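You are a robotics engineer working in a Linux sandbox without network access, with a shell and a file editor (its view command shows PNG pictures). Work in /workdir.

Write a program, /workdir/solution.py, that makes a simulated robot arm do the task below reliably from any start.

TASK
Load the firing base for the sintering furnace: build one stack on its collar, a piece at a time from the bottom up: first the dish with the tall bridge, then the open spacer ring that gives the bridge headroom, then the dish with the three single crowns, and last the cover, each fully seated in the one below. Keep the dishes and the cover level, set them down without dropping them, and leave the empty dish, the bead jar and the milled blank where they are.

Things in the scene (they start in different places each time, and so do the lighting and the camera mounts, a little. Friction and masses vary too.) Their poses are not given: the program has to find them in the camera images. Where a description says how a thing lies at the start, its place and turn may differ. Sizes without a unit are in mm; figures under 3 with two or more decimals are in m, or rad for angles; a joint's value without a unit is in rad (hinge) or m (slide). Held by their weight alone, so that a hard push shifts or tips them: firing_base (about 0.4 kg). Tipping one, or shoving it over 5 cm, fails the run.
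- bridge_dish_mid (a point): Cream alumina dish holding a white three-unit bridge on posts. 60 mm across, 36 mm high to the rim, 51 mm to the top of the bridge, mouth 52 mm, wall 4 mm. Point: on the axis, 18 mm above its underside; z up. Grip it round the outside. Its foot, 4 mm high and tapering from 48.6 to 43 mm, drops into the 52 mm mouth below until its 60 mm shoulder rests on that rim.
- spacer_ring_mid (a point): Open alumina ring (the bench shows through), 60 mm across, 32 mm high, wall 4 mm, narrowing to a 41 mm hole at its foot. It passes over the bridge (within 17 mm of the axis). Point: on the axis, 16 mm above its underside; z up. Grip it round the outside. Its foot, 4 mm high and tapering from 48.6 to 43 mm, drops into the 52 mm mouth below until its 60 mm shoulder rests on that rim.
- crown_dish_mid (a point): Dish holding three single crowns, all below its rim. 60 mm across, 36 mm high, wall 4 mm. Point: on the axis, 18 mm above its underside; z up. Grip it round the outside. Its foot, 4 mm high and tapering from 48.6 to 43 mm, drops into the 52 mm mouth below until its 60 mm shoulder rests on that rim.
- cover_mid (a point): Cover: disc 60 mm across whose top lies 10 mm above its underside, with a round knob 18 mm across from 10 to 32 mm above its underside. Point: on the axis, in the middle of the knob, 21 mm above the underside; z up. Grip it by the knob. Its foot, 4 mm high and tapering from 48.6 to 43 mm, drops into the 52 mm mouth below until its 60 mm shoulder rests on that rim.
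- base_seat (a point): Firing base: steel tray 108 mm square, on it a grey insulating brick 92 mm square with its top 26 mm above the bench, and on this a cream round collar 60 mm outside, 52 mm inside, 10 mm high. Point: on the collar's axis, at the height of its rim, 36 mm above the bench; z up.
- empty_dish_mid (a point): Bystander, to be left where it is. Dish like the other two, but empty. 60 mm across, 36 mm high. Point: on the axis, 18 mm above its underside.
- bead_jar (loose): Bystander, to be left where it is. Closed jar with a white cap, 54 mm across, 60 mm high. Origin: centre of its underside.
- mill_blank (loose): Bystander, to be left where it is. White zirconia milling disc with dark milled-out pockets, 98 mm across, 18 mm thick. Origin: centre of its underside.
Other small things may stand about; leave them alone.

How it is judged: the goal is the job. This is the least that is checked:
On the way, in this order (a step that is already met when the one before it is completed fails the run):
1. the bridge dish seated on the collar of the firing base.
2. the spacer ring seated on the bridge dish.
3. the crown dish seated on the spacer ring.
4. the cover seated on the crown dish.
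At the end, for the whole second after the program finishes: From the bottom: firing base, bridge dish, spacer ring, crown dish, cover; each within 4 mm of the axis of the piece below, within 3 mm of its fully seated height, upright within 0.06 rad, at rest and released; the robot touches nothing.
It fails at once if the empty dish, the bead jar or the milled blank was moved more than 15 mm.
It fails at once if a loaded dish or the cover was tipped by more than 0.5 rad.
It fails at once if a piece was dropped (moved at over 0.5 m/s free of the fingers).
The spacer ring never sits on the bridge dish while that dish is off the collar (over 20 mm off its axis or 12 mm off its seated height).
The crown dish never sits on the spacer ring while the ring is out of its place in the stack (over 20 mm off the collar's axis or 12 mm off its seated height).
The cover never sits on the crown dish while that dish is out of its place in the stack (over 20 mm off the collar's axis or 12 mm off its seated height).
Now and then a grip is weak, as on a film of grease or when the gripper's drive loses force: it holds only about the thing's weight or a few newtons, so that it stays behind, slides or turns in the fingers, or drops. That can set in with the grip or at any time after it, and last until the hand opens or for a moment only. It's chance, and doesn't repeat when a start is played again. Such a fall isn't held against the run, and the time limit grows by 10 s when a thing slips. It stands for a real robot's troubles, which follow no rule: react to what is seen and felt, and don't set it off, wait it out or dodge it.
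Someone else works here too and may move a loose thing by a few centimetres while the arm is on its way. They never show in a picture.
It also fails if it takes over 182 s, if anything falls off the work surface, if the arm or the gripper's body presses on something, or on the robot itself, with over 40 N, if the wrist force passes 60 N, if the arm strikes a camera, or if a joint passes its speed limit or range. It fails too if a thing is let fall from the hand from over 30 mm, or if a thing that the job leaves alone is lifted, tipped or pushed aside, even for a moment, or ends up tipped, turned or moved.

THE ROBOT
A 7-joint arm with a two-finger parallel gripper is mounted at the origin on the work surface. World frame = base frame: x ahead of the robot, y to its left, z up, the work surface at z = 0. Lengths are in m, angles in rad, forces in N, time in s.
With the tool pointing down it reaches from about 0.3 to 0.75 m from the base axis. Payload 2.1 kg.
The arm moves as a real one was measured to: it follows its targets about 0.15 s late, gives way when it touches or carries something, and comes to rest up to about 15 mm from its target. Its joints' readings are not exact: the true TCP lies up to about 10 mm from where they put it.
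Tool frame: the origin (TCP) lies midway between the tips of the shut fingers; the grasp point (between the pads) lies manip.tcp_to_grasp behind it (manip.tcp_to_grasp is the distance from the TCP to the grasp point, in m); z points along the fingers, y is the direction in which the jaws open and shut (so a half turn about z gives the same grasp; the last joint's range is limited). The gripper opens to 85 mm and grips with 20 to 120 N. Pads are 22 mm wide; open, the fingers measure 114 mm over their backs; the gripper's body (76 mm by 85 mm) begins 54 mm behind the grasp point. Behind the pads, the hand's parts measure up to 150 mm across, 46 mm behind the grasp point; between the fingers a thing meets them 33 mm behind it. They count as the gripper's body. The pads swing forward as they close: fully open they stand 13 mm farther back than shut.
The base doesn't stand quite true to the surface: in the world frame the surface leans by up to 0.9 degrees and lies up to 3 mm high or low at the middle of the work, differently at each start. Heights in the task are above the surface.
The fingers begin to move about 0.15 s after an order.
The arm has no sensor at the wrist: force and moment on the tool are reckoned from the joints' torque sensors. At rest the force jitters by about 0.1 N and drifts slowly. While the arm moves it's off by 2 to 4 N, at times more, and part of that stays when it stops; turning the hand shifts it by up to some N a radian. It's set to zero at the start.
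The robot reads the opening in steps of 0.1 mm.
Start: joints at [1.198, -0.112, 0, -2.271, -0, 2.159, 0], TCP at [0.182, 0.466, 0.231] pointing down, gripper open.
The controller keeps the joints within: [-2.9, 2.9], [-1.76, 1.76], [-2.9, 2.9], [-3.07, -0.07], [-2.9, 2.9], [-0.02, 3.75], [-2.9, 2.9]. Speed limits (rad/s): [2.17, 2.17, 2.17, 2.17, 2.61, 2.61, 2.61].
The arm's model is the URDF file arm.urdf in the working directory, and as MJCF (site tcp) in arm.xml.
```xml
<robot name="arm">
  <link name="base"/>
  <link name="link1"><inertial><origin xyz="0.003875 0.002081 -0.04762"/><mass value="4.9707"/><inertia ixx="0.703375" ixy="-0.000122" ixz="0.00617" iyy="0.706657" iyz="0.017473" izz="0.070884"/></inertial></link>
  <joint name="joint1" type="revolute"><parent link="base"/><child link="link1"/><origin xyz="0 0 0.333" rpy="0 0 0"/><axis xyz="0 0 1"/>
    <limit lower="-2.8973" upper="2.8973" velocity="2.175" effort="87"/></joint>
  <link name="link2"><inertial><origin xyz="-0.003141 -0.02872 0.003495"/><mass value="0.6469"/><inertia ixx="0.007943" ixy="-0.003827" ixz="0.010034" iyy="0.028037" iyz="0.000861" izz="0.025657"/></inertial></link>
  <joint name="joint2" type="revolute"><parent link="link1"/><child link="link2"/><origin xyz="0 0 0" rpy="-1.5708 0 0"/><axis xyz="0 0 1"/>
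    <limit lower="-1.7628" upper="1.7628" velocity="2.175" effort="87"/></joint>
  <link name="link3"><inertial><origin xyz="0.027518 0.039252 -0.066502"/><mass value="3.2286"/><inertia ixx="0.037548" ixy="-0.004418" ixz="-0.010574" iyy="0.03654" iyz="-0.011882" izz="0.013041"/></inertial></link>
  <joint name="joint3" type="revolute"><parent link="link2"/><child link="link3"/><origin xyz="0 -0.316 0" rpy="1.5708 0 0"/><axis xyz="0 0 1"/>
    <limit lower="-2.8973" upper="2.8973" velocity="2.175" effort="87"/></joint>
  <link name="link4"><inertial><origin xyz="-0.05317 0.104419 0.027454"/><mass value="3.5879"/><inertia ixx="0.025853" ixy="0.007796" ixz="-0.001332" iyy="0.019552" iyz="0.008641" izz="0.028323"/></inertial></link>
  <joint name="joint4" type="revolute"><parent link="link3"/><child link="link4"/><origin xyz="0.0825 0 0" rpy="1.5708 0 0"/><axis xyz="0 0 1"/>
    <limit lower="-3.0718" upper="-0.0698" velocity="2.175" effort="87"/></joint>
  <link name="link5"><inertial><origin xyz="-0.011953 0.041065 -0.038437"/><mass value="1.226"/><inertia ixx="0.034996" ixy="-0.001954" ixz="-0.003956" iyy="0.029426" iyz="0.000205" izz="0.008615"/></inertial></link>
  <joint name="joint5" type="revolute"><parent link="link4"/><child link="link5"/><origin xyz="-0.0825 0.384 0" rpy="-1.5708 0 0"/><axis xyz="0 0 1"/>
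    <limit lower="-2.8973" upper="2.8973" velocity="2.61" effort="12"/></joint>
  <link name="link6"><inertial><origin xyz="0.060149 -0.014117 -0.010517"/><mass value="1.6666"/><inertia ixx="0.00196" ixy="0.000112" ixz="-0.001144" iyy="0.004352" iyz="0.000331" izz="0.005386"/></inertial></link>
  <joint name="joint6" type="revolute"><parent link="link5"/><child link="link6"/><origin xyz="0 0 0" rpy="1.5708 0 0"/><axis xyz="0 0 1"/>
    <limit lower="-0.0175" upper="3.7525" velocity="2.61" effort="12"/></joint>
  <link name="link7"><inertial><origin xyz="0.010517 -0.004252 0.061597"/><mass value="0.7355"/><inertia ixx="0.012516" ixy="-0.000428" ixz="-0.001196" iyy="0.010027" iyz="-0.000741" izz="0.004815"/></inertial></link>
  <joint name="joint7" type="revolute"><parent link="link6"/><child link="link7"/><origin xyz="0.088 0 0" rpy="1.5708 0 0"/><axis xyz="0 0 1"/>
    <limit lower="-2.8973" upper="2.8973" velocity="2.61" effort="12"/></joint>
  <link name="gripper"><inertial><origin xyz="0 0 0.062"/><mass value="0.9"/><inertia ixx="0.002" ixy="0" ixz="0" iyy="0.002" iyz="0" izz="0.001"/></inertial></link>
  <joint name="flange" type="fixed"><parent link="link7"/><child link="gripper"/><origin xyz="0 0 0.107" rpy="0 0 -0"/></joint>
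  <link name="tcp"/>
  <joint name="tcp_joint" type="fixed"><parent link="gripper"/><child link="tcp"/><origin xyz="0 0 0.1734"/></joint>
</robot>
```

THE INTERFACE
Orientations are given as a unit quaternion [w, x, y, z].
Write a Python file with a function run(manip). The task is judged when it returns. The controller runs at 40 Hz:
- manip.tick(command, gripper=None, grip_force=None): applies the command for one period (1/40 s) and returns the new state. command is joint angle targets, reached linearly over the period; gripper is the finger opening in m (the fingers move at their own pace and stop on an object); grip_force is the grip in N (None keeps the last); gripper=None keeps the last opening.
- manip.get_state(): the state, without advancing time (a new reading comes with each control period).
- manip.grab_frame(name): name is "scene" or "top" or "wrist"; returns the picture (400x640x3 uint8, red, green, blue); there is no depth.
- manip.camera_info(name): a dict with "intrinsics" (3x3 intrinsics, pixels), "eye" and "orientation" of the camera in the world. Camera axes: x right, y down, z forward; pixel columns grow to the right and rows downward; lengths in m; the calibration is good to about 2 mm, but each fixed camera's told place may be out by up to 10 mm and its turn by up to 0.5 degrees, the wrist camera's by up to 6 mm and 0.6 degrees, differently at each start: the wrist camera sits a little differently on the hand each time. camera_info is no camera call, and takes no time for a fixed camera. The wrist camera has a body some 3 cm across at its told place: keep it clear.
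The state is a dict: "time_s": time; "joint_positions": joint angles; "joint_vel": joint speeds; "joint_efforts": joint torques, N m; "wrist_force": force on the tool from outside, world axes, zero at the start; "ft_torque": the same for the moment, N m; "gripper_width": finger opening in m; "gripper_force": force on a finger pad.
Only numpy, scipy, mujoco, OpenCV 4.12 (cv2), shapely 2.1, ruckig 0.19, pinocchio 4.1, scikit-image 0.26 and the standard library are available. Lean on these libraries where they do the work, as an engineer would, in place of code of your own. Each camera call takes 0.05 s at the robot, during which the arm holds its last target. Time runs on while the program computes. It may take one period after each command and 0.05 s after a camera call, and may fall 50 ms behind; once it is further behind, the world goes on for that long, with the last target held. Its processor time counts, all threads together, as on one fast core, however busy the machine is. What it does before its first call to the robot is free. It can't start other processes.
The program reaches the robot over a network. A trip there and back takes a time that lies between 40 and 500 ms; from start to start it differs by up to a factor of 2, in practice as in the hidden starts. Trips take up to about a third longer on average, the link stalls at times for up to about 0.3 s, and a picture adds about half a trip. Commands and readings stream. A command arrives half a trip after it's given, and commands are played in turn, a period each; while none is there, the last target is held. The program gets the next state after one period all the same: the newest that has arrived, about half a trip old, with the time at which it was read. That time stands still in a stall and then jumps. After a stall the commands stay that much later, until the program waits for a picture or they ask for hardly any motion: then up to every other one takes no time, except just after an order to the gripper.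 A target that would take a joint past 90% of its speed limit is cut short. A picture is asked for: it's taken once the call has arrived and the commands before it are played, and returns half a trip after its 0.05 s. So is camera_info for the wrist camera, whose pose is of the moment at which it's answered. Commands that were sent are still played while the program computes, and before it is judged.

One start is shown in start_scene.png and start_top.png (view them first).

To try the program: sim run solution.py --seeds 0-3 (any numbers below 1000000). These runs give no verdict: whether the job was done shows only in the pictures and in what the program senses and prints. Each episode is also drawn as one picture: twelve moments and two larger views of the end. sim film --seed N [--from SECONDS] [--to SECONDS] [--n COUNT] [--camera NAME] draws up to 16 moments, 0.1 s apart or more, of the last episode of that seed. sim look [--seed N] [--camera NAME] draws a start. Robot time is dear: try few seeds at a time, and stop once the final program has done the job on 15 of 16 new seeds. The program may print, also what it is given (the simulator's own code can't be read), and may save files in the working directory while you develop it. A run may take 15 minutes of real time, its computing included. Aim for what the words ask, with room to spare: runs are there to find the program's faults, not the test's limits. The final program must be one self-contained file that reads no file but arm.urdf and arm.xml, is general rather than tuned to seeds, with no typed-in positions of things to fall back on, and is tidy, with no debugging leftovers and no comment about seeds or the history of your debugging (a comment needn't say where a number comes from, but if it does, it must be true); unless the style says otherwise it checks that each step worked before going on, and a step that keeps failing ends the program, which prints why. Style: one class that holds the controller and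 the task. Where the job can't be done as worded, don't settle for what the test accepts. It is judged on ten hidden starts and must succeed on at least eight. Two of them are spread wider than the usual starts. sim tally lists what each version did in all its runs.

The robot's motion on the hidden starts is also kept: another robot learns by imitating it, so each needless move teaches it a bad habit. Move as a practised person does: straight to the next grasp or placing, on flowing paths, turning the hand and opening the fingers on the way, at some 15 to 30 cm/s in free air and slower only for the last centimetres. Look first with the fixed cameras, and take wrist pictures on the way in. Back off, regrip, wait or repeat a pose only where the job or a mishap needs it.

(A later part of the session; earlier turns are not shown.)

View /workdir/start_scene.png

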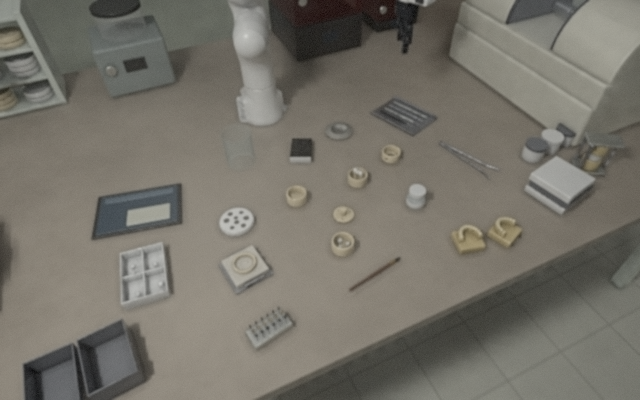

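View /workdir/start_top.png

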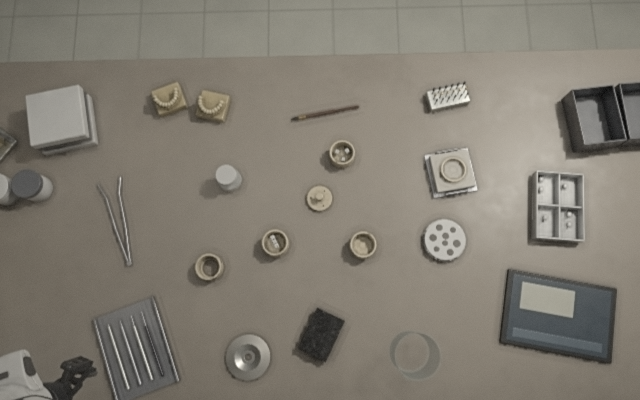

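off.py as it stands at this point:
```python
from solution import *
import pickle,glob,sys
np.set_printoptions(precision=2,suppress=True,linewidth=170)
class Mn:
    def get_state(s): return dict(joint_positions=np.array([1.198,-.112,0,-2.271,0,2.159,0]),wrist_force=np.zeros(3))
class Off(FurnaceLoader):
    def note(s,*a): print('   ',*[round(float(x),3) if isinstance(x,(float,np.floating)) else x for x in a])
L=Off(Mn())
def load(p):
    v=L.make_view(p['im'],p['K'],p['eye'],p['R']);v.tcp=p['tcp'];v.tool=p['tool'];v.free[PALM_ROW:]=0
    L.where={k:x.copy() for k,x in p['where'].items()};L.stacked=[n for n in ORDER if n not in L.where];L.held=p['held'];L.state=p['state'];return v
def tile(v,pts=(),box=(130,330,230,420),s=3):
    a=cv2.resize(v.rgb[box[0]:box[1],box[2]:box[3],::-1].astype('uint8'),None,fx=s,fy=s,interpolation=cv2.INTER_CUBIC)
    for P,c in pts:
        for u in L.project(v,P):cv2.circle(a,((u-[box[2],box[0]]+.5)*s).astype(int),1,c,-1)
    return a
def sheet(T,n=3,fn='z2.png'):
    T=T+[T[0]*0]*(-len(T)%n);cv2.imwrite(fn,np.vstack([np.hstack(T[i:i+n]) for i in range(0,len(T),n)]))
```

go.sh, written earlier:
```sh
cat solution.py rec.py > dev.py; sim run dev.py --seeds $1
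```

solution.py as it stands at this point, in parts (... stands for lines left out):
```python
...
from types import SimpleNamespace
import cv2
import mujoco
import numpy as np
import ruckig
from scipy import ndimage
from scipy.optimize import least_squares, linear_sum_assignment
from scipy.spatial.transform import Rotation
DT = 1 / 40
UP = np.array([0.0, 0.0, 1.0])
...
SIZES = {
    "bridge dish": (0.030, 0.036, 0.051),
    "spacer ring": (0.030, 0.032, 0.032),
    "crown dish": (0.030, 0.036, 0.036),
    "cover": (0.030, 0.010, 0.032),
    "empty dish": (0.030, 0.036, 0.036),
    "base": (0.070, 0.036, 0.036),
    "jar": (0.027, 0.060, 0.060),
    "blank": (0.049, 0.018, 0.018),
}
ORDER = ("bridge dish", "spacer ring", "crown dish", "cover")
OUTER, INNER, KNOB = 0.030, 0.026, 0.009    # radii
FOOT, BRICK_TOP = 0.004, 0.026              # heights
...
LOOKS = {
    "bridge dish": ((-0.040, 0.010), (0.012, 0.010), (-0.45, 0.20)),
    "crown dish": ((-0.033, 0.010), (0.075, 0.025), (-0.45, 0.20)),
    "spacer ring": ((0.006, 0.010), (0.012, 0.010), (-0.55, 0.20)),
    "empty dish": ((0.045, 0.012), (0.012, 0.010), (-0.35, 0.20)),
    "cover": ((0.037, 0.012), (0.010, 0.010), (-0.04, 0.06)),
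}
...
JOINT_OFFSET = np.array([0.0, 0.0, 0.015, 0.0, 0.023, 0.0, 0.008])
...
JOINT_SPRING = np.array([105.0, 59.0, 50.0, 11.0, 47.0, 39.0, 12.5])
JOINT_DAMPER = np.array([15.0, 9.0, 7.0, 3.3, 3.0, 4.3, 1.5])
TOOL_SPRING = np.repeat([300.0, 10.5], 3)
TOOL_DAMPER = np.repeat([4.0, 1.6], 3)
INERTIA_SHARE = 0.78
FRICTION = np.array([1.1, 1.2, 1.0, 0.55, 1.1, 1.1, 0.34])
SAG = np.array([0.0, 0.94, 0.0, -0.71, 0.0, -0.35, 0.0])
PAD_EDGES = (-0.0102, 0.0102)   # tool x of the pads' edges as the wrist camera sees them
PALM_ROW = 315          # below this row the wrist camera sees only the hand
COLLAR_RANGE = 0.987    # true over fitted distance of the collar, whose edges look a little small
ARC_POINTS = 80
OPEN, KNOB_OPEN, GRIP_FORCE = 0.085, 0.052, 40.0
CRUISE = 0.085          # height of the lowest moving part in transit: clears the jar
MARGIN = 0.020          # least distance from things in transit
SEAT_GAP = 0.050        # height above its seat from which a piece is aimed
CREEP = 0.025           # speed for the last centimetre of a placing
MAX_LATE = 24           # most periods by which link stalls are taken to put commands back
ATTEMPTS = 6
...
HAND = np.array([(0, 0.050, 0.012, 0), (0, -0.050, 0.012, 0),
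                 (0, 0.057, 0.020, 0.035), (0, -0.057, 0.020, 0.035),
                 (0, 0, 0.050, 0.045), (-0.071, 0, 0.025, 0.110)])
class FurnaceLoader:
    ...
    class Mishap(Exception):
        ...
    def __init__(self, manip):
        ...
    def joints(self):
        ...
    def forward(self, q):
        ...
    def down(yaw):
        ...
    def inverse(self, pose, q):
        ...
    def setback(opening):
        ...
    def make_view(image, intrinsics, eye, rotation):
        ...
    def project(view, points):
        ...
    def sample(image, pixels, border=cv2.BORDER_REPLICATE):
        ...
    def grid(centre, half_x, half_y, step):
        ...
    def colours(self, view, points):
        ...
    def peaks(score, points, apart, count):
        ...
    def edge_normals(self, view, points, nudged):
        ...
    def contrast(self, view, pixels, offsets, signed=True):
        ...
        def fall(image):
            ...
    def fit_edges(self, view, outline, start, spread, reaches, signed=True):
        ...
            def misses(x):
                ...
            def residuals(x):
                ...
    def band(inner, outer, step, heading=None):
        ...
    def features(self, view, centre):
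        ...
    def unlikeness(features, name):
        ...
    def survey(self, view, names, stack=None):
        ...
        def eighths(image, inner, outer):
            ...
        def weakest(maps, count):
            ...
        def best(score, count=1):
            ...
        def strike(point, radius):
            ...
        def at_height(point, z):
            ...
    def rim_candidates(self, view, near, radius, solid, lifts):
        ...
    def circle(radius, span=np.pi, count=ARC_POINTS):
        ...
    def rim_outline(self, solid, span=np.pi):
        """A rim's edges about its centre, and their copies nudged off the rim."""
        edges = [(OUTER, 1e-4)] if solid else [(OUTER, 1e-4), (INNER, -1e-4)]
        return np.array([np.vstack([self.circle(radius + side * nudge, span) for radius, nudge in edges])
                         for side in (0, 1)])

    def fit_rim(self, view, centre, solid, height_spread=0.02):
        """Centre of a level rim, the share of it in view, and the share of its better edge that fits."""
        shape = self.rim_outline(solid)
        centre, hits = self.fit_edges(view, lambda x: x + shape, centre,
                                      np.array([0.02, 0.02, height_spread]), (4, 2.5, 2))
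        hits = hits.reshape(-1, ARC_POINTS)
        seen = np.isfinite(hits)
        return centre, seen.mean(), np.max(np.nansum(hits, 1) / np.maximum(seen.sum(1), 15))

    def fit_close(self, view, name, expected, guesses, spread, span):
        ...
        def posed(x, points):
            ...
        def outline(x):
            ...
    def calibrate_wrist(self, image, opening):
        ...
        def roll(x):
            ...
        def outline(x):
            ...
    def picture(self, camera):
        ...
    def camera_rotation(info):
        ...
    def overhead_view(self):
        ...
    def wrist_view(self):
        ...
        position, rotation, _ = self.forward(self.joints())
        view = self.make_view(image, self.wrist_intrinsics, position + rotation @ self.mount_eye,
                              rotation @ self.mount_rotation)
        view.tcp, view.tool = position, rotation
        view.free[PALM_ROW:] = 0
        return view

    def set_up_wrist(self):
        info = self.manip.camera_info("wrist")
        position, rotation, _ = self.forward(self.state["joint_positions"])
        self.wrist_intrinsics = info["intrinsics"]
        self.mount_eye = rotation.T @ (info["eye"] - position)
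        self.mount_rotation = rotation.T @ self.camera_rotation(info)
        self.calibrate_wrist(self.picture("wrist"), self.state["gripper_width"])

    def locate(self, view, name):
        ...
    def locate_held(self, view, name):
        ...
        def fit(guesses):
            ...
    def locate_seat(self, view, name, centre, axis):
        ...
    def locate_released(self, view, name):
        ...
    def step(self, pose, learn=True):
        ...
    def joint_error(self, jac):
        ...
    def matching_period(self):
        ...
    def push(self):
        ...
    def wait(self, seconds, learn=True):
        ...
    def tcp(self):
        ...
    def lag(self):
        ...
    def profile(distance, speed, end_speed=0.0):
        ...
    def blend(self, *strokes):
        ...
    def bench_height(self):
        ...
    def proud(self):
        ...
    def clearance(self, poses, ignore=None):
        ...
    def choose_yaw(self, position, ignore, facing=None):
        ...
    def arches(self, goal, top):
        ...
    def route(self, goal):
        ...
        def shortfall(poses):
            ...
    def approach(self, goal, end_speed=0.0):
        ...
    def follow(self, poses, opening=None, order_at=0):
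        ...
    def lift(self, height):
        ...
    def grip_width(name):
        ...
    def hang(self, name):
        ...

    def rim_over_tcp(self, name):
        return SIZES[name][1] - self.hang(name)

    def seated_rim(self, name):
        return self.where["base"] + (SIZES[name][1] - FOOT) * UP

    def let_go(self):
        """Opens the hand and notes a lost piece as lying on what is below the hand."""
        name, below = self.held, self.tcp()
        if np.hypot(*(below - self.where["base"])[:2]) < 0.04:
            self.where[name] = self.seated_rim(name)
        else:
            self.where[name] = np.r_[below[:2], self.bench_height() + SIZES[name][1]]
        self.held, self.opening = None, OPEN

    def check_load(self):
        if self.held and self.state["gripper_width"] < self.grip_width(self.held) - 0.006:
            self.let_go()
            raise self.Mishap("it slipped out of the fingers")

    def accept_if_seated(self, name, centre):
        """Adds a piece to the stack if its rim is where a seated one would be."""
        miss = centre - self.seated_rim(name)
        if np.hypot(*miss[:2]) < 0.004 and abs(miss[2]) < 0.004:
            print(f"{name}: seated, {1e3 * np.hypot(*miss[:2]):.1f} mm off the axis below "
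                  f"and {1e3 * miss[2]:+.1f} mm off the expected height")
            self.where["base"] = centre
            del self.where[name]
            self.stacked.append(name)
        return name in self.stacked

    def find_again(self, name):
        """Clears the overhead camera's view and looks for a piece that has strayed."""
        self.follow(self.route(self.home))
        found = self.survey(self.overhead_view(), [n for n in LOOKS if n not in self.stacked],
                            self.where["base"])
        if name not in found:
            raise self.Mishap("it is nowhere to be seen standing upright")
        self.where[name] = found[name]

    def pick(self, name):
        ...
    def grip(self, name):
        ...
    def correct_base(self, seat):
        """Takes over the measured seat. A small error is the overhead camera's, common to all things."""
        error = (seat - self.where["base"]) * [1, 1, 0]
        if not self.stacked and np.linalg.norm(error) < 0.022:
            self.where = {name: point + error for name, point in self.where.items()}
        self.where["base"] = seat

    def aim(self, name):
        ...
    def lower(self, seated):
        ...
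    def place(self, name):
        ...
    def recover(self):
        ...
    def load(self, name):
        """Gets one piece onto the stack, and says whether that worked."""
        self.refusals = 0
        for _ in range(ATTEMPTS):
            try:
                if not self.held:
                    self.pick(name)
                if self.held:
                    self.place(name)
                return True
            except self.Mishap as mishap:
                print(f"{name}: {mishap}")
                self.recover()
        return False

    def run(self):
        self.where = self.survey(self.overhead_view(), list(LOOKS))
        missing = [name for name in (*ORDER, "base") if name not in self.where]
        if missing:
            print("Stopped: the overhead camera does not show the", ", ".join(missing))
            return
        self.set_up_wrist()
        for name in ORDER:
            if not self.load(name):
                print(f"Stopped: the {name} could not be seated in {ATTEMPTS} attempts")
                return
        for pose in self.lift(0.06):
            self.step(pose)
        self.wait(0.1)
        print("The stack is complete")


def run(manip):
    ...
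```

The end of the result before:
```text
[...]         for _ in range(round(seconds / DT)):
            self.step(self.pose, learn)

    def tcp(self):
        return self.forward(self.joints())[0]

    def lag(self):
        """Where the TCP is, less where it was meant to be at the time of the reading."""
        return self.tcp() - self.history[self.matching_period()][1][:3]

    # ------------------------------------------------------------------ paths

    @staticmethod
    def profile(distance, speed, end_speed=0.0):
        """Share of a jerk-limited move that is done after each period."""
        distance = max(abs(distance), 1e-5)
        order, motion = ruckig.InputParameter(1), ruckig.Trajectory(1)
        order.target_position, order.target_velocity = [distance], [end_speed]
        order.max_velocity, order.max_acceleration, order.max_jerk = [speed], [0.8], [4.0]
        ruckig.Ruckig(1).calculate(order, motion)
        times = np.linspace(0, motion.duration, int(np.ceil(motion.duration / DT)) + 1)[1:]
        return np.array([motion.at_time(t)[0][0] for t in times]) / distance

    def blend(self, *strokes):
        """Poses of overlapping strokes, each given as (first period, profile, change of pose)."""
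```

```bash
cd /workdir; python - <<'E'
s=open('solution.py').read()
def rep(a,b):
    global s
    assert a in s,a
    s=s.replace(a,b)
rep('''        return np.array([np.vstack([self.circle(radius + side * nudge, span) for radius, nudge in edges])
                         for side in (0, 1)])''','''        return np.array([np.vstack([self.circle(r + side * nudge, span) for r, nudge in edges])
                         for side in (0, 1)])''')
rep("Centre of a level rim, the share of it in view, and the share of its better edge that fits.","Centre of a level rim, the share of it in view, and how well its better edge fits.")
rep("Takes over the measured seat. A small error is the overhead camera's, common to all things.","Adopts the measured seat. A small error is the overhead camera's, and common to all.")
rep('''    def set_up_wrist(self):
''','''    def set_up_wrist(self):
        """Finds the camera's place on the hand. Its told pose goes with the raw joint readings."""
''')
open('solution.py','w').write(s)
E
cat > inj.py <<'E'

def run(manip):
    class M:
        n=0;done=set()
        def __getattr__(s,k): return getattr(manip,k)
        def tick(s,c,g=None,f=None):
            h=L.held
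            if h and h not in s.done:
                d=np.hypot(*(L.pose[:2]-L.where['base'][:2]));gone=np.hypot(*(L.pose[:2]-L.where[h][:2]))
                if (h in('bridge dish','crown dish') and gone>.04) or (h in('spacer ring','cover') and d<.006 and L.pose[2]<L.where['base'][2]+.035):
                    s.done.add(h);s.n=3;print('INJECT',h,L.state['time_s'])
            if s.n>0: s.n-=1;g=.085
            return manip.tick(c,g,f)
    L=FurnaceLoader(M());L.run()
E
cat solution.py inj.py > dev.py; sim run dev.py --seeds 13-15
```

```text
seed 13: ran (59.99 s, 0.99 s of it while the program computed)
  peaks (forces smoothed over 0.04 s; joint_speed as a share of its limit): {'wrist_N': 12.54, 'joint_speed': 0.65}; upsets: ['bridge_dish was moved 32 mm at 3.3 s']
  printed:
    INJECT bridge dish 6.7
    bridge dish: it slipped out of the fingers
    bridge dish: seated, 0.8 mm off the axis below and -0.5 mm off the expected height
    INJECT spacer ring 24.1583
    spacer ring: it slipped out of the fingers
    spacer ring: seated, 1.0 mm off the axis below and +0.4 mm off the expected height
    INJECT crown dish 38.8083
    crown dish: it slipped out of the fingers
    crown dish: seated, 1.0 mm off the axis below and -0.1 mm off the expected height
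    INJECT cover 53.625
    cover: it came to rest above its seat
    cover: seated, 1.9 mm off the axis below and -0.6 mm off the expected height
    The stack is complete
seed 14: ran (46.03 s, 4.74 s of it while the program computed)
  peaks (forces smoothed over 0.04 s; joint_speed as a share of its limit): {'wrist_N': 6.21, 'joint_speed': 0.59}
  printed:
    INJECT bridge dish 7.0167
    bridge dish: it slipped out of the fingers
    bridge dish: it was not where it was expected
    bridge dish: it is nowhere to be seen standing upright
    bridge dish: it was not where it was expected
    bridge dish: it was not where it was expected
    bridge dish: it is nowhere to be seen standing upright
    Stopped: the bridge dish could not be seated in 6 attempts
seed 15: ran (89.83 s, 5.55 s of it while the program computed)
  peaks (forces smoothed over 0.04 s; joint_speed as a share of its limit): {'wrist_N': 12.41, 'joint_speed': 0.5}
  printed:
    INJECT bridge dish 6.9333
    bridge dish: it slipped out of the fingers
    bridge dish: it was not where it was expected
    bridge dish: seated, 0.2 mm off the axis below and -0.6 mm off the expected height
    INJECT spacer ring 32.7833
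    spacer ring: it slipped out of the fingers
    spacer ring: seated, 0.7 mm off the axis below and +1.8 mm off the expected height
    INJECT crown dish 48.15
    crown dish: it slipped out of the fingers
    crown dish: it is nowhere to be seen standing upright
    crown dish: it is nowhere to be seen standing upright
    crown dish: it is nowhere to be seen standing upright
    crown dish: it is nowhere to be seen standing upright
    crown dish: it is nowhere to be seen standing upright
    Stopped: the crown dish could not be seated in 6 attempts
seed 13 drawn, picture: /workdir/pics/film_18_13.png
seed 14 drawn, picture: /workdir/pics/film_18_14.png
seed 15 drawn, picture: /workdir/pics/film_18_15.png
3 run
```

View /workdir/pics/film_18_14.png

View /workdir/pics/film_18_15.png

```bash
cd /workdir; sim film --seed 14 --from 7 --to 11.5 --n 16 --camera wrist;  sim film --seed 15 --from 7 --to 11.5 --n 16 --camera wrist
```

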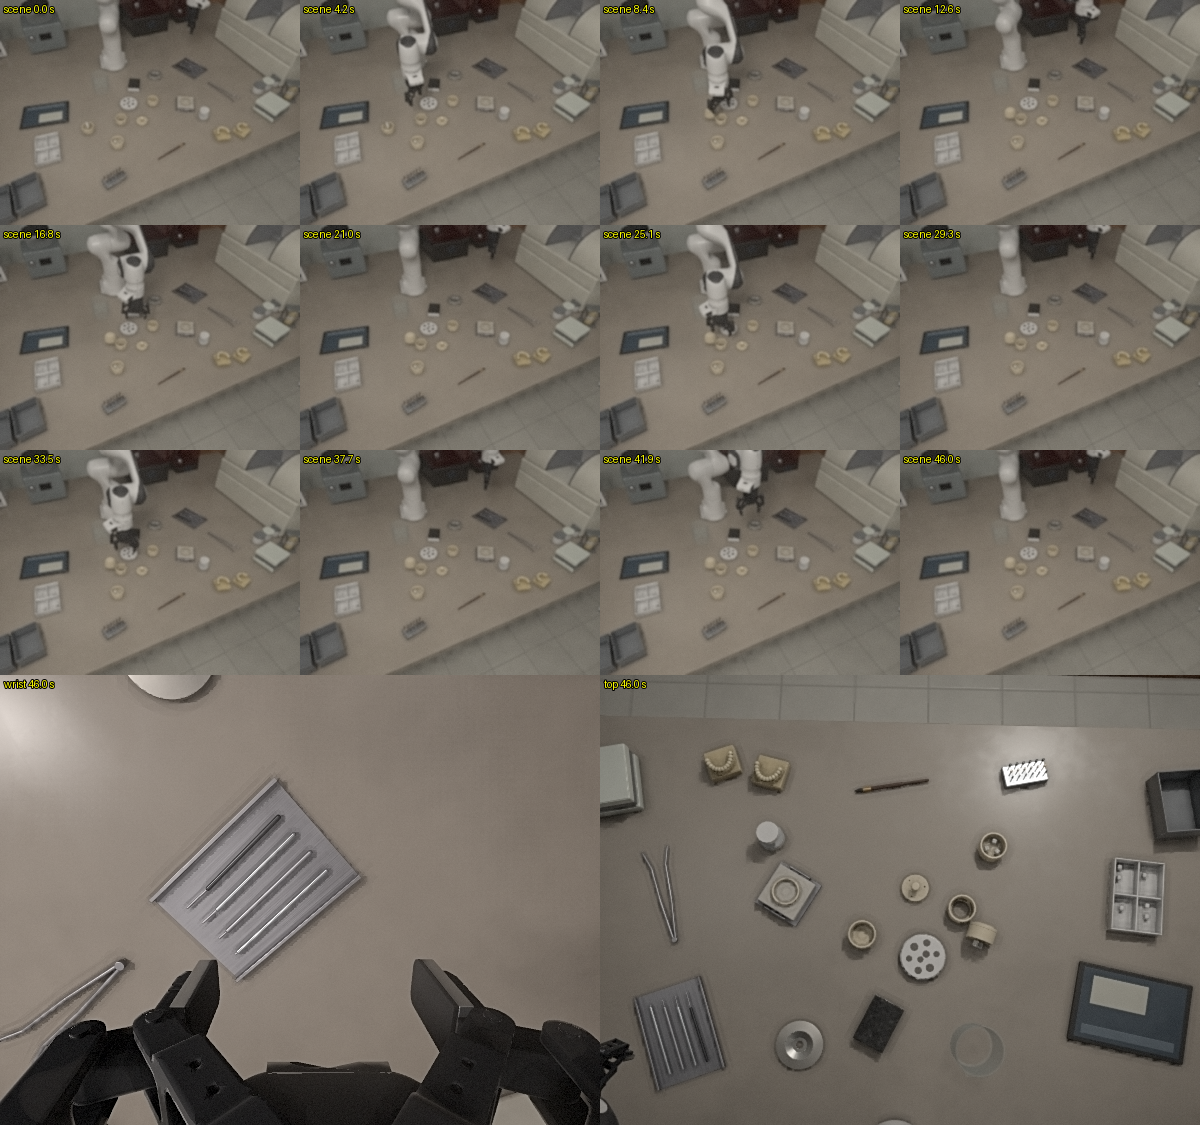

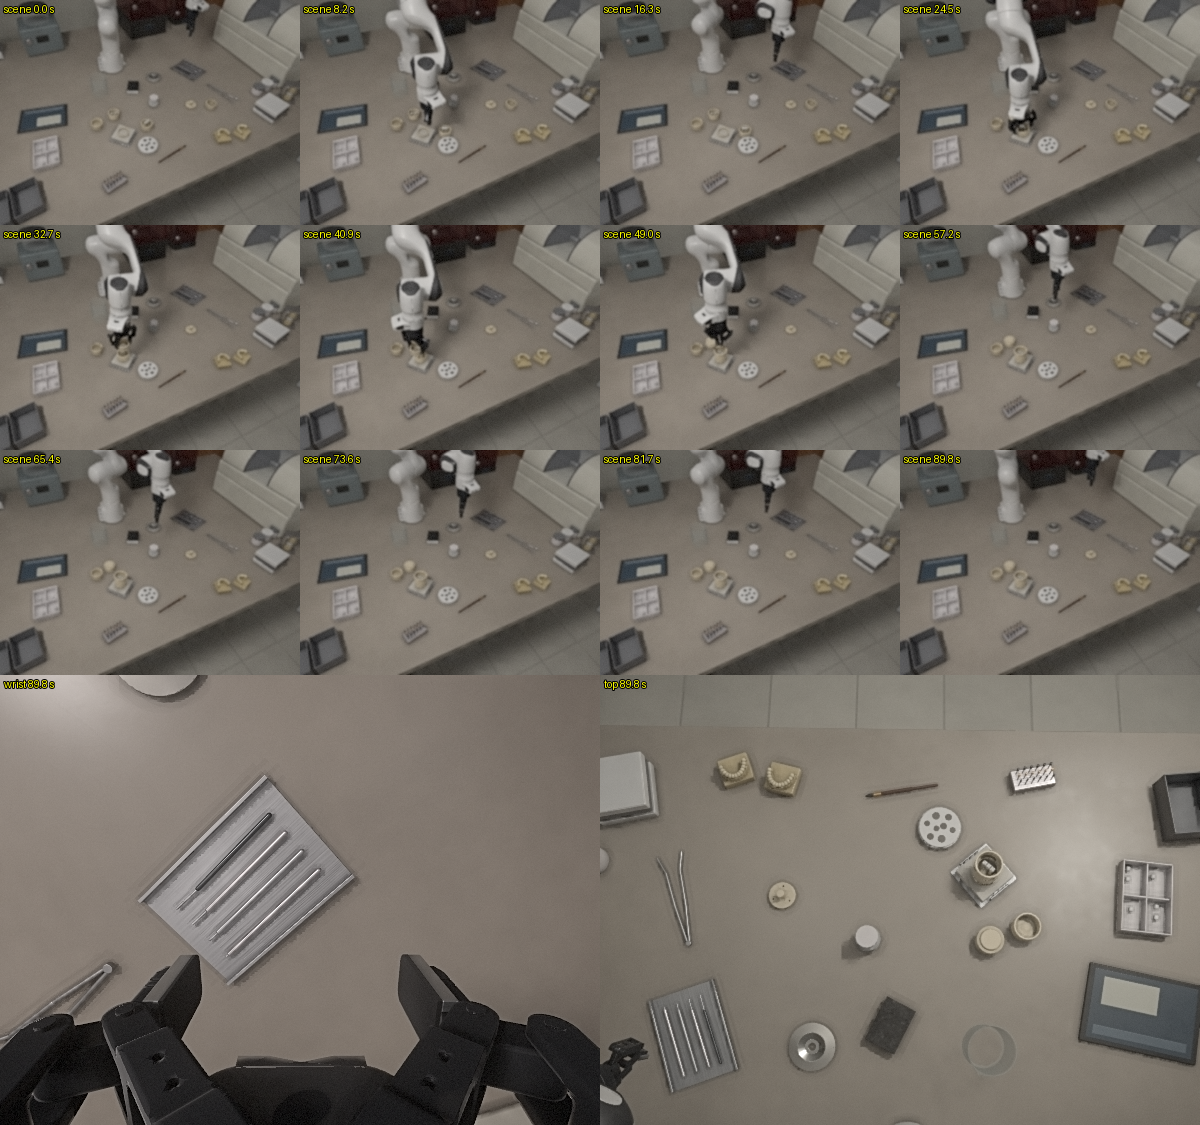

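```text
picture: /workdir/pics/part_0_14.png
picture: /workdir/pics/part_1_15.png
```

View /workdir/pics/part_1_15.png

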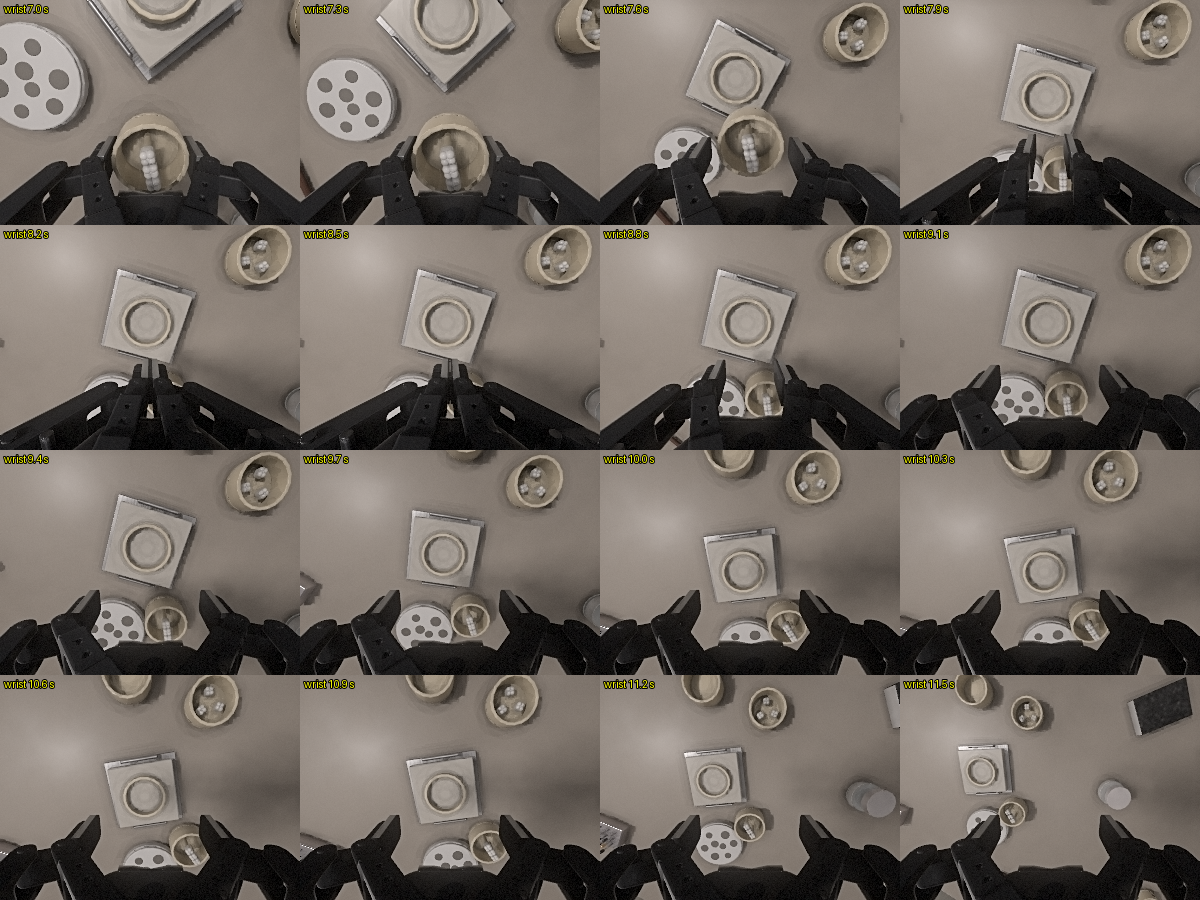

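```bash
cd /workdir; python - <<'E'
s=open('solution.py').read()
def cut(a,b,new):
    global s
    i=s.index(a);j=s.index(b,i) if b else len(s);s=s[:i]+new+s[j:]
def rep(a,b):
    global s
    assert a in s,a
    s=s.replace(a,b)
cut("    def let_go(","    def accept_if",'''    def check_load(self):
        """Keeps track of the piece in the hand. A lost one is taken to lie below where it left."""
        name = self.held
        if not name:
            return
        gap = self.state["gripper_width"] - self.grip_width(name)
        if abs(gap) < 0.003:
            self.where[name] = np.r_[self.tcp()[:2], self.bench_height() + SIZES[name][1]]
        elif gap < -0.006:
            if np.hypot(*(self.where[name] - self.where["base"])[:2]) < 0.04:
                self.where[name] = self.seated_rim(name)
            self.held, self.opening = None, OPEN
            raise self.Mishap("it slipped out of the fingers")

''')
rep('''        if name not in found:
''','''        if name not in found:
            del self.where[name]
''')
rep('''                print(f"{name}: {mishap}")
''','''                print(f"{name}: {mishap}")
                if name not in self.where:
                    break
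''')
rep('could not be seated in {ATTEMPTS} attempts")','could not be seated")')
open('solution.py','w').write(s)
E
sim run solution.py --seeds 1000-1007
```

```text
seed 1000: ran (40.02 s, 0.85 s of it while the program computed)
  peaks (forces smoothed over 0.04 s; joint_speed as a share of its limit): {'wrist_N': 13.28, 'joint_speed': 0.57}; upsets: ['bridge_dish was moved 30 mm at 2.5 s']
  printed:
    bridge dish: seated, 1.1 mm off the axis below and -0.4 mm off the expected height
    spacer ring: seated, 0.9 mm off the axis below and -0.3 mm off the expected height
    crown dish: seated, 0.6 mm off the axis below and -0.3 mm off the expected height
    cover: seated, 2.4 mm off the axis below and -2.0 mm off the expected height
    The stack is complete
seed 1001: ran (36.02 s, 0.83 s of it while the program computed)
  peaks (forces smoothed over 0.04 s; joint_speed as a share of its limit): {'wrist_N': 11.59, 'joint_speed': 0.55}; upsets: ['bridge_dish was moved 31 mm at 3.3 s']
  printed:
    bridge dish: seated, 1.0 mm off the axis below and +1.2 mm off the expected height
    spacer ring: seated, 1.6 mm off the axis below and -0.8 mm off the expected height
    crown dish: seated, 0.6 mm off the axis below and -0.1 mm off the expected height
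    cover: seated, 1.3 mm off the axis below and +0.8 mm off the expected height
    The stack is complete
seed 1002: ran (39.55 s, 0.83 s of it while the program computed)
  peaks (forces smoothed over 0.04 s; joint_speed as a share of its limit): {'wrist_N': 15.69, 'joint_speed': 0.52}
  printed:
    bridge dish: seated, 0.3 mm off the axis below and -0.8 mm off the expected height
    spacer ring: seated, 1.4 mm off the axis below and -0.1 mm off the expected height
    crown dish: seated, 1.1 mm off the axis below and +0.8 mm off the expected height
    cover: seated, 2.0 mm off the axis below and -3.6 mm off the expected height
    The stack is complete
seed 1003: ran (37.8 s, 0.82 s of it while the program computed)
  peaks (forces smoothed over 0.04 s; joint_speed as a share of its limit): {'wrist_N': 11.82, 'joint_speed': 0.45}; upsets: ['bridge_dish was moved 34 mm at 2.5 s']
  printed:
    bridge dish: seated, 1.0 mm off the axis below and -2.2 mm off the expected height
    spacer ring: seated, 1.0 mm off the axis below and +1.4 mm off the expected height
    crown dish: seated, 0.4 mm off the axis below and -0.5 mm off the expected height
    cover: seated, 1.5 mm off the axis below and -0.3 mm off the expected height
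    The stack is complete
seed 1004: ran (41.66 s, 0.8 s of it while the program computed)
  peaks (forces smoothed over 0.04 s; joint_speed as a share of its limit): {'wrist_N': 14.04, 'joint_speed': 0.56}; upsets: ['bridge_dish was moved 32 mm at 3.2 s']
  printed:
    bridge dish: seated, 0.9 mm off the axis below and -1.0 mm off the expected height
    spacer ring: seated, 1.3 mm off the axis below and +1.2 mm off the expected height
    crown dish: seated, 0.9 mm off the axis below and -1.4 mm off the expected height
    cover: seated, 1.5 mm off the axis below and +0.0 mm off the expected height
    The stack is complete
seed 1005: ran (44.04 s, 0.77 s of it while the program computed)
  peaks (forces smoothed over 0.04 s; joint_speed as a share of its limit): {'wrist_N': 11.02, 'joint_speed': 0.38}
  printed:
    bridge dish: seated, 1.6 mm off the axis below and -0.6 mm off the expected height
    spacer ring: seated, 1.3 mm off the axis below and +0.3 mm off the expected height
    crown dish: the top of the stack is not seen
    crown dish: seated, 0.1 mm off the axis below and -0.4 mm off the expected height
    cover: seated, 1.0 mm off the axis below and -0.2 mm off the expected height
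    The stack is complete
seed 1006: ran (38.36 s, 0.78 s of it while the program computed)
  peaks (forces smoothed over 0.04 s; joint_speed as a share of its limit): {'wrist_N': 10.39, 'joint_speed': 0.47}; upsets: ['bridge_dish was moved 27 mm at 4.0 s']
  printed:
    bridge dish: seated, 0.3 mm off the axis below and -0.5 mm off the expected height
    spacer ring: seated, 1.0 mm off the axis below and +0.8 mm off the expected height
    crown dish: seated, 0.3 mm off the axis below and -1.1 mm off the expected height
    cover: seated, 0.8 mm off the axis below and +0.6 mm off the expected height
    The stack is complete
seed 1007: ran (43.5 s, 0.84 s of it while the program computed)
  peaks (forces smoothed over 0.04 s; joint_speed as a share of its limit): {'wrist_N': 11.52, 'joint_speed': 0.39}; upsets: ['bridge_dish was moved 19 mm at 3.1 s']
  printed:
    bridge dish: seated, 0.9 mm off the axis below and +0.3 mm off the expected height
    spacer ring: seated, 0.8 mm off the axis below and -0.8 mm off the expected height
    crown dish: seated, 0.0 mm off the axis below and -0.7 mm off the expected height
    cover: seated, 1.6 mm off the axis below and -0.6 mm off the expected height
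    The stack is complete
seed 1000 drawn, picture: /workdir/pics/film_26_1000.png
seed 1001 drawn, picture: /workdir/pics/film_26_1001.png
seed 1002 drawn, picture: /workdir/pics/film_26_1002.png
seed 1003 drawn, picture: /workdir/pics/film_26_1003.png
seed 1004 drawn, picture: /workdir/pics/film_26_1004.png
seed 1005 drawn, picture: /workdir/pics/film_26_1005.png
seed 1006 drawn, picture: /workdir/pics/film_26_1006.png
seed 1007 drawn, picture: /workdir/pics/film_26_1007.png
8 run
```

```bash
cd /workdir; cat > rec.py <<'E'

import pickle as _p, time as _t
def run(manip):
    pics=[]
    class Rec(FurnaceLoader):
        def wrist_view(s):
            v=super().wrist_view();pics.append(dict(im=v.rgb.astype('uint8'),K=v.intrinsics,eye=v.eye,R=v.rotation,tcp=v.tcp,tool=v.tool,t=s.state['time_s'],where={k:x.copy() for k,x in s.where.items()},held=s.held,state=s.state));return v
    Rec(manip).run()
    fn=f'data/p_{_t.time():.2f}.pkl';print(fn);_p.dump(dict(pics=pics),open(fn,'wb'))
E
sh go.sh 1005; cat > t22.py <<'E'
from off import *
T=[];fr=L.fit_rim;rc=L.rim_candidates
def fit(*a):
    r=fr(*a);print('   fit',(r[0]-L.where['base'])*1e3,r[1:]);return r
def cand(*a):
    r=rc(*a);print('   cand',[round(float(s),2) for s,_ in r]);return r
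L.fit_rim=fit;L.rim_candidates=cand
for p in pickle.load(open(sys.argv[1],'rb'))['pics']:
    v=load(p)
    if L.held:
        print(p['t'],L.held);c,a=L.locate_held(v,L.held);s,g=L.locate_seat(v,L.held,c,a);print(g)
        T.append(tile(v,[(L.where['base']+L.circle(OUTER,count=30),(0,0,255))],box=(90,260,225,415)))
sheet(T)
E
python t22.py $(ls -t data/p_*|head -1)
```

View /workdir/z2.png

View /workdir/pics/film_26_1002.png

```text
seed 1005: ran (40.93 s, 0.78 s of it while the program computed)
  peaks (forces smoothed over 0.04 s; joint_speed as a share of its limit): {'wrist_N': 12.53, 'joint_speed': 0.38}
  printed:
    bridge dish: seated, 1.6 mm off the axis below and -0.9 mm off the expected height
    spacer ring: seated, 1.4 mm off the axis below and +0.3 mm off the expected height
    crown dish: seated, 0.8 mm off the axis below and -0.3 mm off the expected height
    cover: seated, 1.0 mm off the axis below and +1.1 mm off the expected height
    The stack is complete
    data/p_1799224794.77.pkl
seed 1005 drawn, picture: /workdir/pics/film_27_1005.png
1 run
9.8 bridge dish
   cand [0.54, 0.11, 0.1, 0.1]
   fit [12.78 17.22 -1.21] (np.float64(0.65625), np.float64(0.9811320754716981))
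True
19.4333 spacer ring
   cand [0.33, 0.09, 0.07, 0.04]
   fit [-2.05  0.77 -0.01] (np.float64(0.51875), np.float64(0.85))
True
27.6 crown dish
   cand [0.15, 0.09, 0.09, 0.08]
   fit [-0.63 -4.97 -0.  ] (np.float64(0.55), np.float64(0.4883720930232558))
True
36.1083 cover
   cand [0.18, 0.07, 0.07, 0.07]
   fit [ 0.67  0.91 -0.  ] (np.float64(0.45625), np.float64(0.7647058823529411))
True
```

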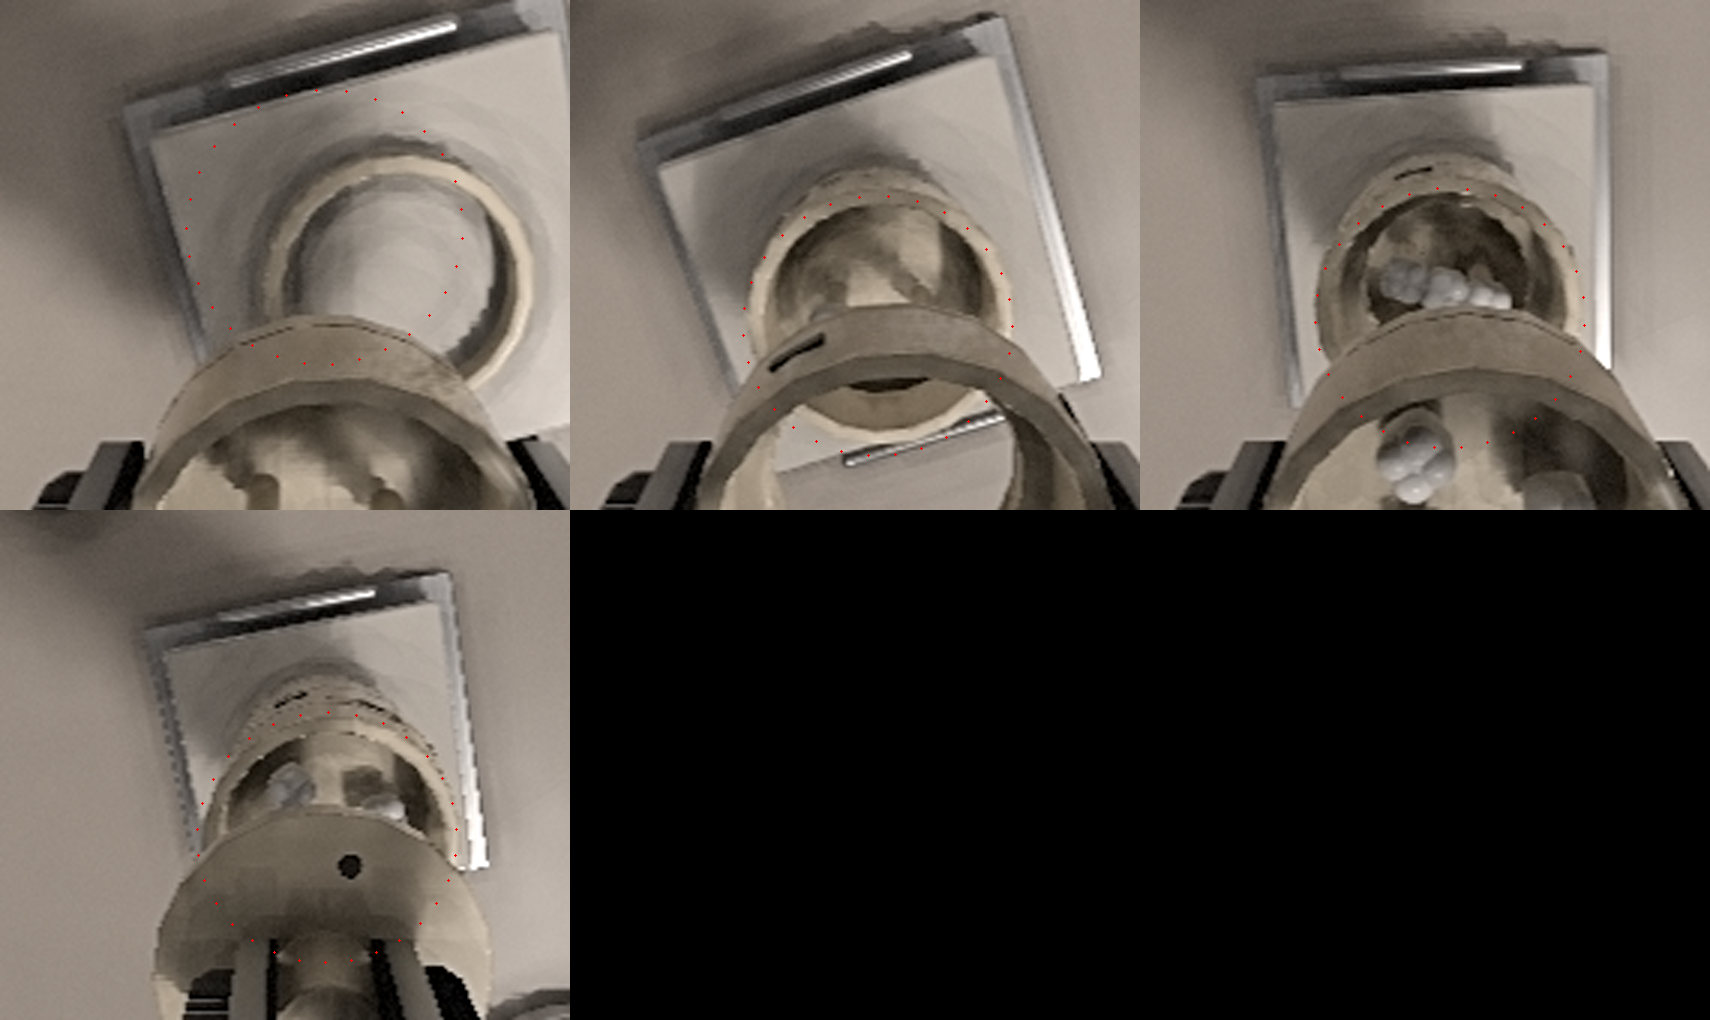

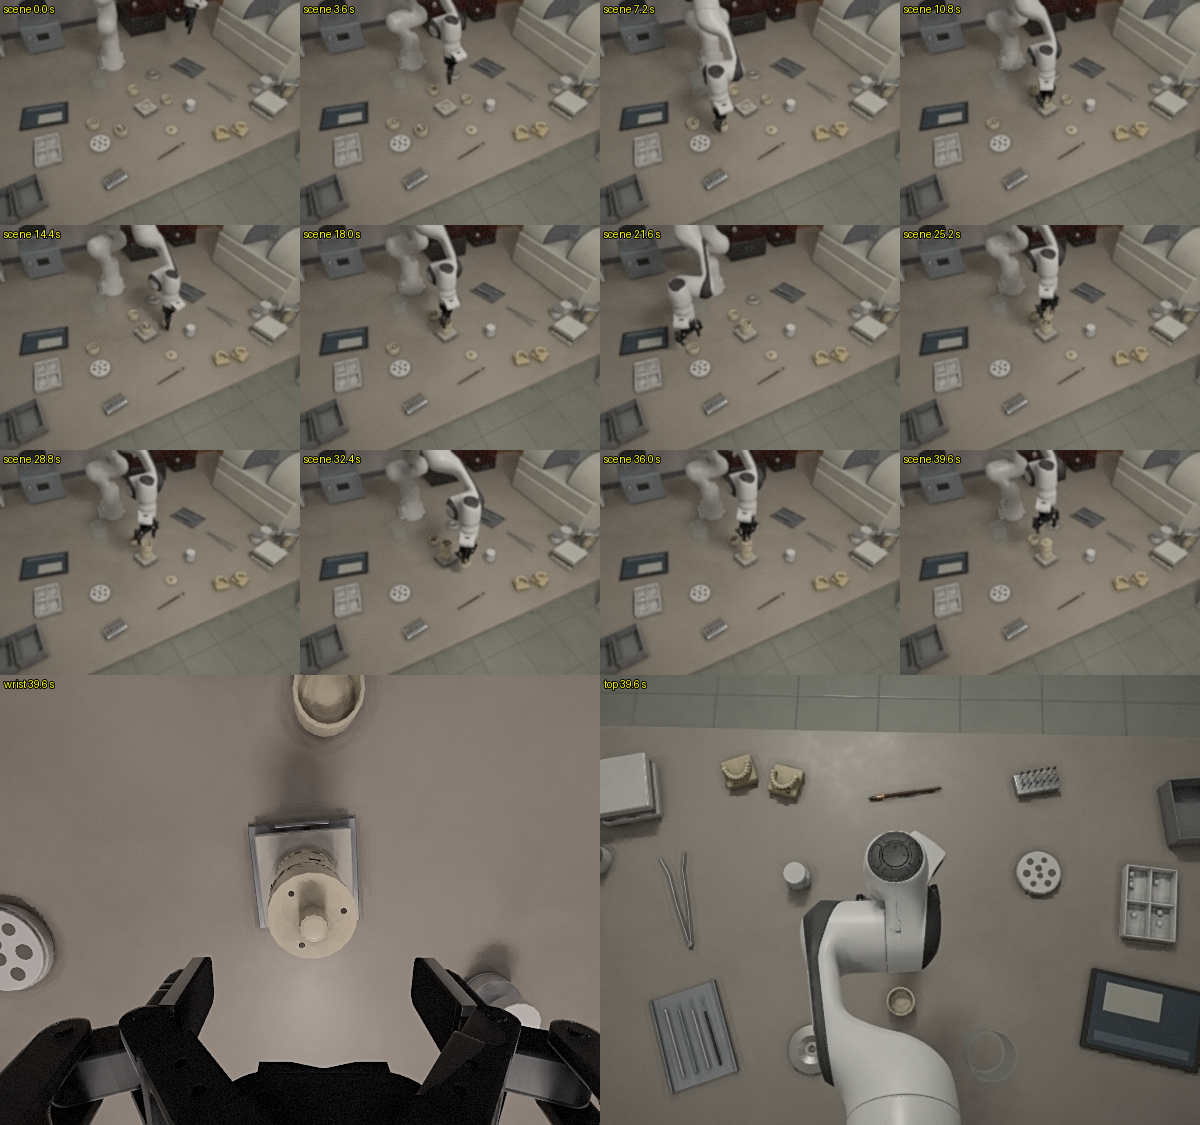

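```bash
cd /workdir; cat > t23.py <<'E'
from off import *
rng=np.random.default_rng(1);Z=[]
for f in sys.argv[1:]:
  for p in pickle.load(open(f,'rb'))['pics']:
    v=load(p)
    if L.held and L.stacked:
        c,a=L.locate_held(v,L.held);s,g=L.locate_seat(v,L.held,c,a);near=L.where['base']
        G=np.mgrid[-5:5.1:0.5,-5:5.1:0.5,0:1,0:1,0:1].reshape(5,-1).T*.001;sp=np.array([.005,.005,.0001,.001,.001])
        x,q=L.fit_close(v,L.stacked[-1],near,G,sp,np.pi);neg=[]
        for r in (.01,.015,.02,.03):
            th=rng.uniform(0,7);neg.append(L.fit_close(v,L.stacked[-1],near+[r*np.cos(th),r*np.sin(th),0],G,sp,np.pi)[1])
        print(f[-9:-4],f'{L.held:12}',None if s is None else (2*v.tool.T@(s-near)*1e3)[:2].round(1),(x[:2]*1e3).round(1),round(q,2),np.array(neg))
E
python t23.py data/run_1799224026.92.pkl data/run_1799223998.93.pkl data/run_1799224014.37.pkl data/run_17992243*.pkl data/p_*
```

```text
26.92 spacer ring  [0.1 2.6] [0.1 2.9] 0.62 [0.29 0.37 0.27 0.25]
26.92 crown dish   [-1.9  4.1] [-1.8  4. ] 0.52 [0.4  0.48 0.52 0.35]
26.92 crown dish   [-1.6  3.6] [-1.5  3.5] 0.56 [0.58 0.36 0.33 0.34]
26.92 cover        [-1.9  3.2] [-1.8  3.3] 0.62 [0.38 0.33 0.36 0.31]
26.92 cover        [1.  1.3] [0.7 1.3] 0.53 [0.35 0.48 0.33 0.21]
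26.92 cover        [0.8 0.9] [1.1 1.2] 0.66 [0.46 0.33 0.31 0.19]
98.93 spacer ring  [-0.6  3.5] [0.1 3.3] 0.72 [0.47 0.38 0.28 0.25]
98.93 spacer ring  [0.2 3.5] [0.3 3.5] 0.65 [0.31 0.38 0.3  0.22]
98.93 crown dish   [0.1 2.5] [-0.1  2.8] 0.66 [0.34 0.44 0.38 0.32]
98.93 cover        [1.9 2.9] [1.4 3.6] 0.64 [0.59 0.39 0.32 0.21]
14.37 spacer ring  [0.1 2.5] [-0.   2.4] 0.7 [0.4  0.61 0.28 0.29]
14.37 crown dish   [-1.2  2.1] [-1.1  2. ] 0.63 [0.63 0.4  0.25 0.27]
14.37 cover        [-0.9  3.3] [-1.   3.3] 0.69 [0.35 0.61 0.32 0.25]
14.37 cover        [1.9 1. ] [1.8 1.1] 0.75 [0.33 0.56 0.26 0.23]
14.37 cover        [-0.3  0.3] [-0.4  0.3] 0.76 [0.58 0.61 0.35 0.33]
08.70 spacer ring  [-2.1 -0.6] [-2.  -0.6] 0.79 [0.37 0.36 0.34 0.24]
08.70 crown dish   [-2.2 -0.9] [-2.1 -0.9] 0.73 [0.45 0.33 0.26 0.26]
08.70 cover        [-2.1 -0.5] [-2.2 -0.4] 0.73 [0.46 0.39 0.33 0.42]
08.75 spacer ring  [-0.7 -0.3] [-0.7 -0.3] 0.81 [0.56 0.35 0.34 0.35]
08.75 crown dish   [ 0.8 -1.2] [ 0.7 -1.3] 0.62 [0.35 0.62 0.33 0.18]
08.75 cover        [0.9 1.3] [0.8 1.5] 0.61 [0.45 0.42 0.3  0.19]
13.03 spacer ring  [-2.  -1.1] [-2.1 -1. ] 0.79 [0.47 0.42 0.3  0.22]
13.03 crown dish   [-2.7  0.3] [-2.7  0.3] 0.67 [0.32 0.28 0.38 0.24]
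13.03 cover        [-1.  -1.4] [-1.  -1.3] 0.74 [0.72 0.53 0.22 0.3 ]
55.38 spacer ring  [ 1.9 -0.5] [ 1.7 -0.2] 0.55 [0.68 0.29 0.39 0.25]
55.38 crown dish   [ 1.  -0.1] [ 1.  -0.1] 0.63 [0.4  0.26 0.33 0.28]
55.38 cover        [ 0.5 -0.1] [ 0.3 -0.1] 0.69 [0.57 0.31 0.38 0.14]
94.77 spacer ring  [-2.1 -0.7] [-2.  -0.7] 0.63 [0.53 0.32 0.31 0.3 ]
94.77 crown dish   [-1.7  4.7] [-2.9  0.4] 0.63 [0.39 0.4  0.27 0.43]
94.77 cover        [ 0.8 -0.8] [ 0.2 -1.4] 0.62 [0.5  0.4  0.27 0.39]
```

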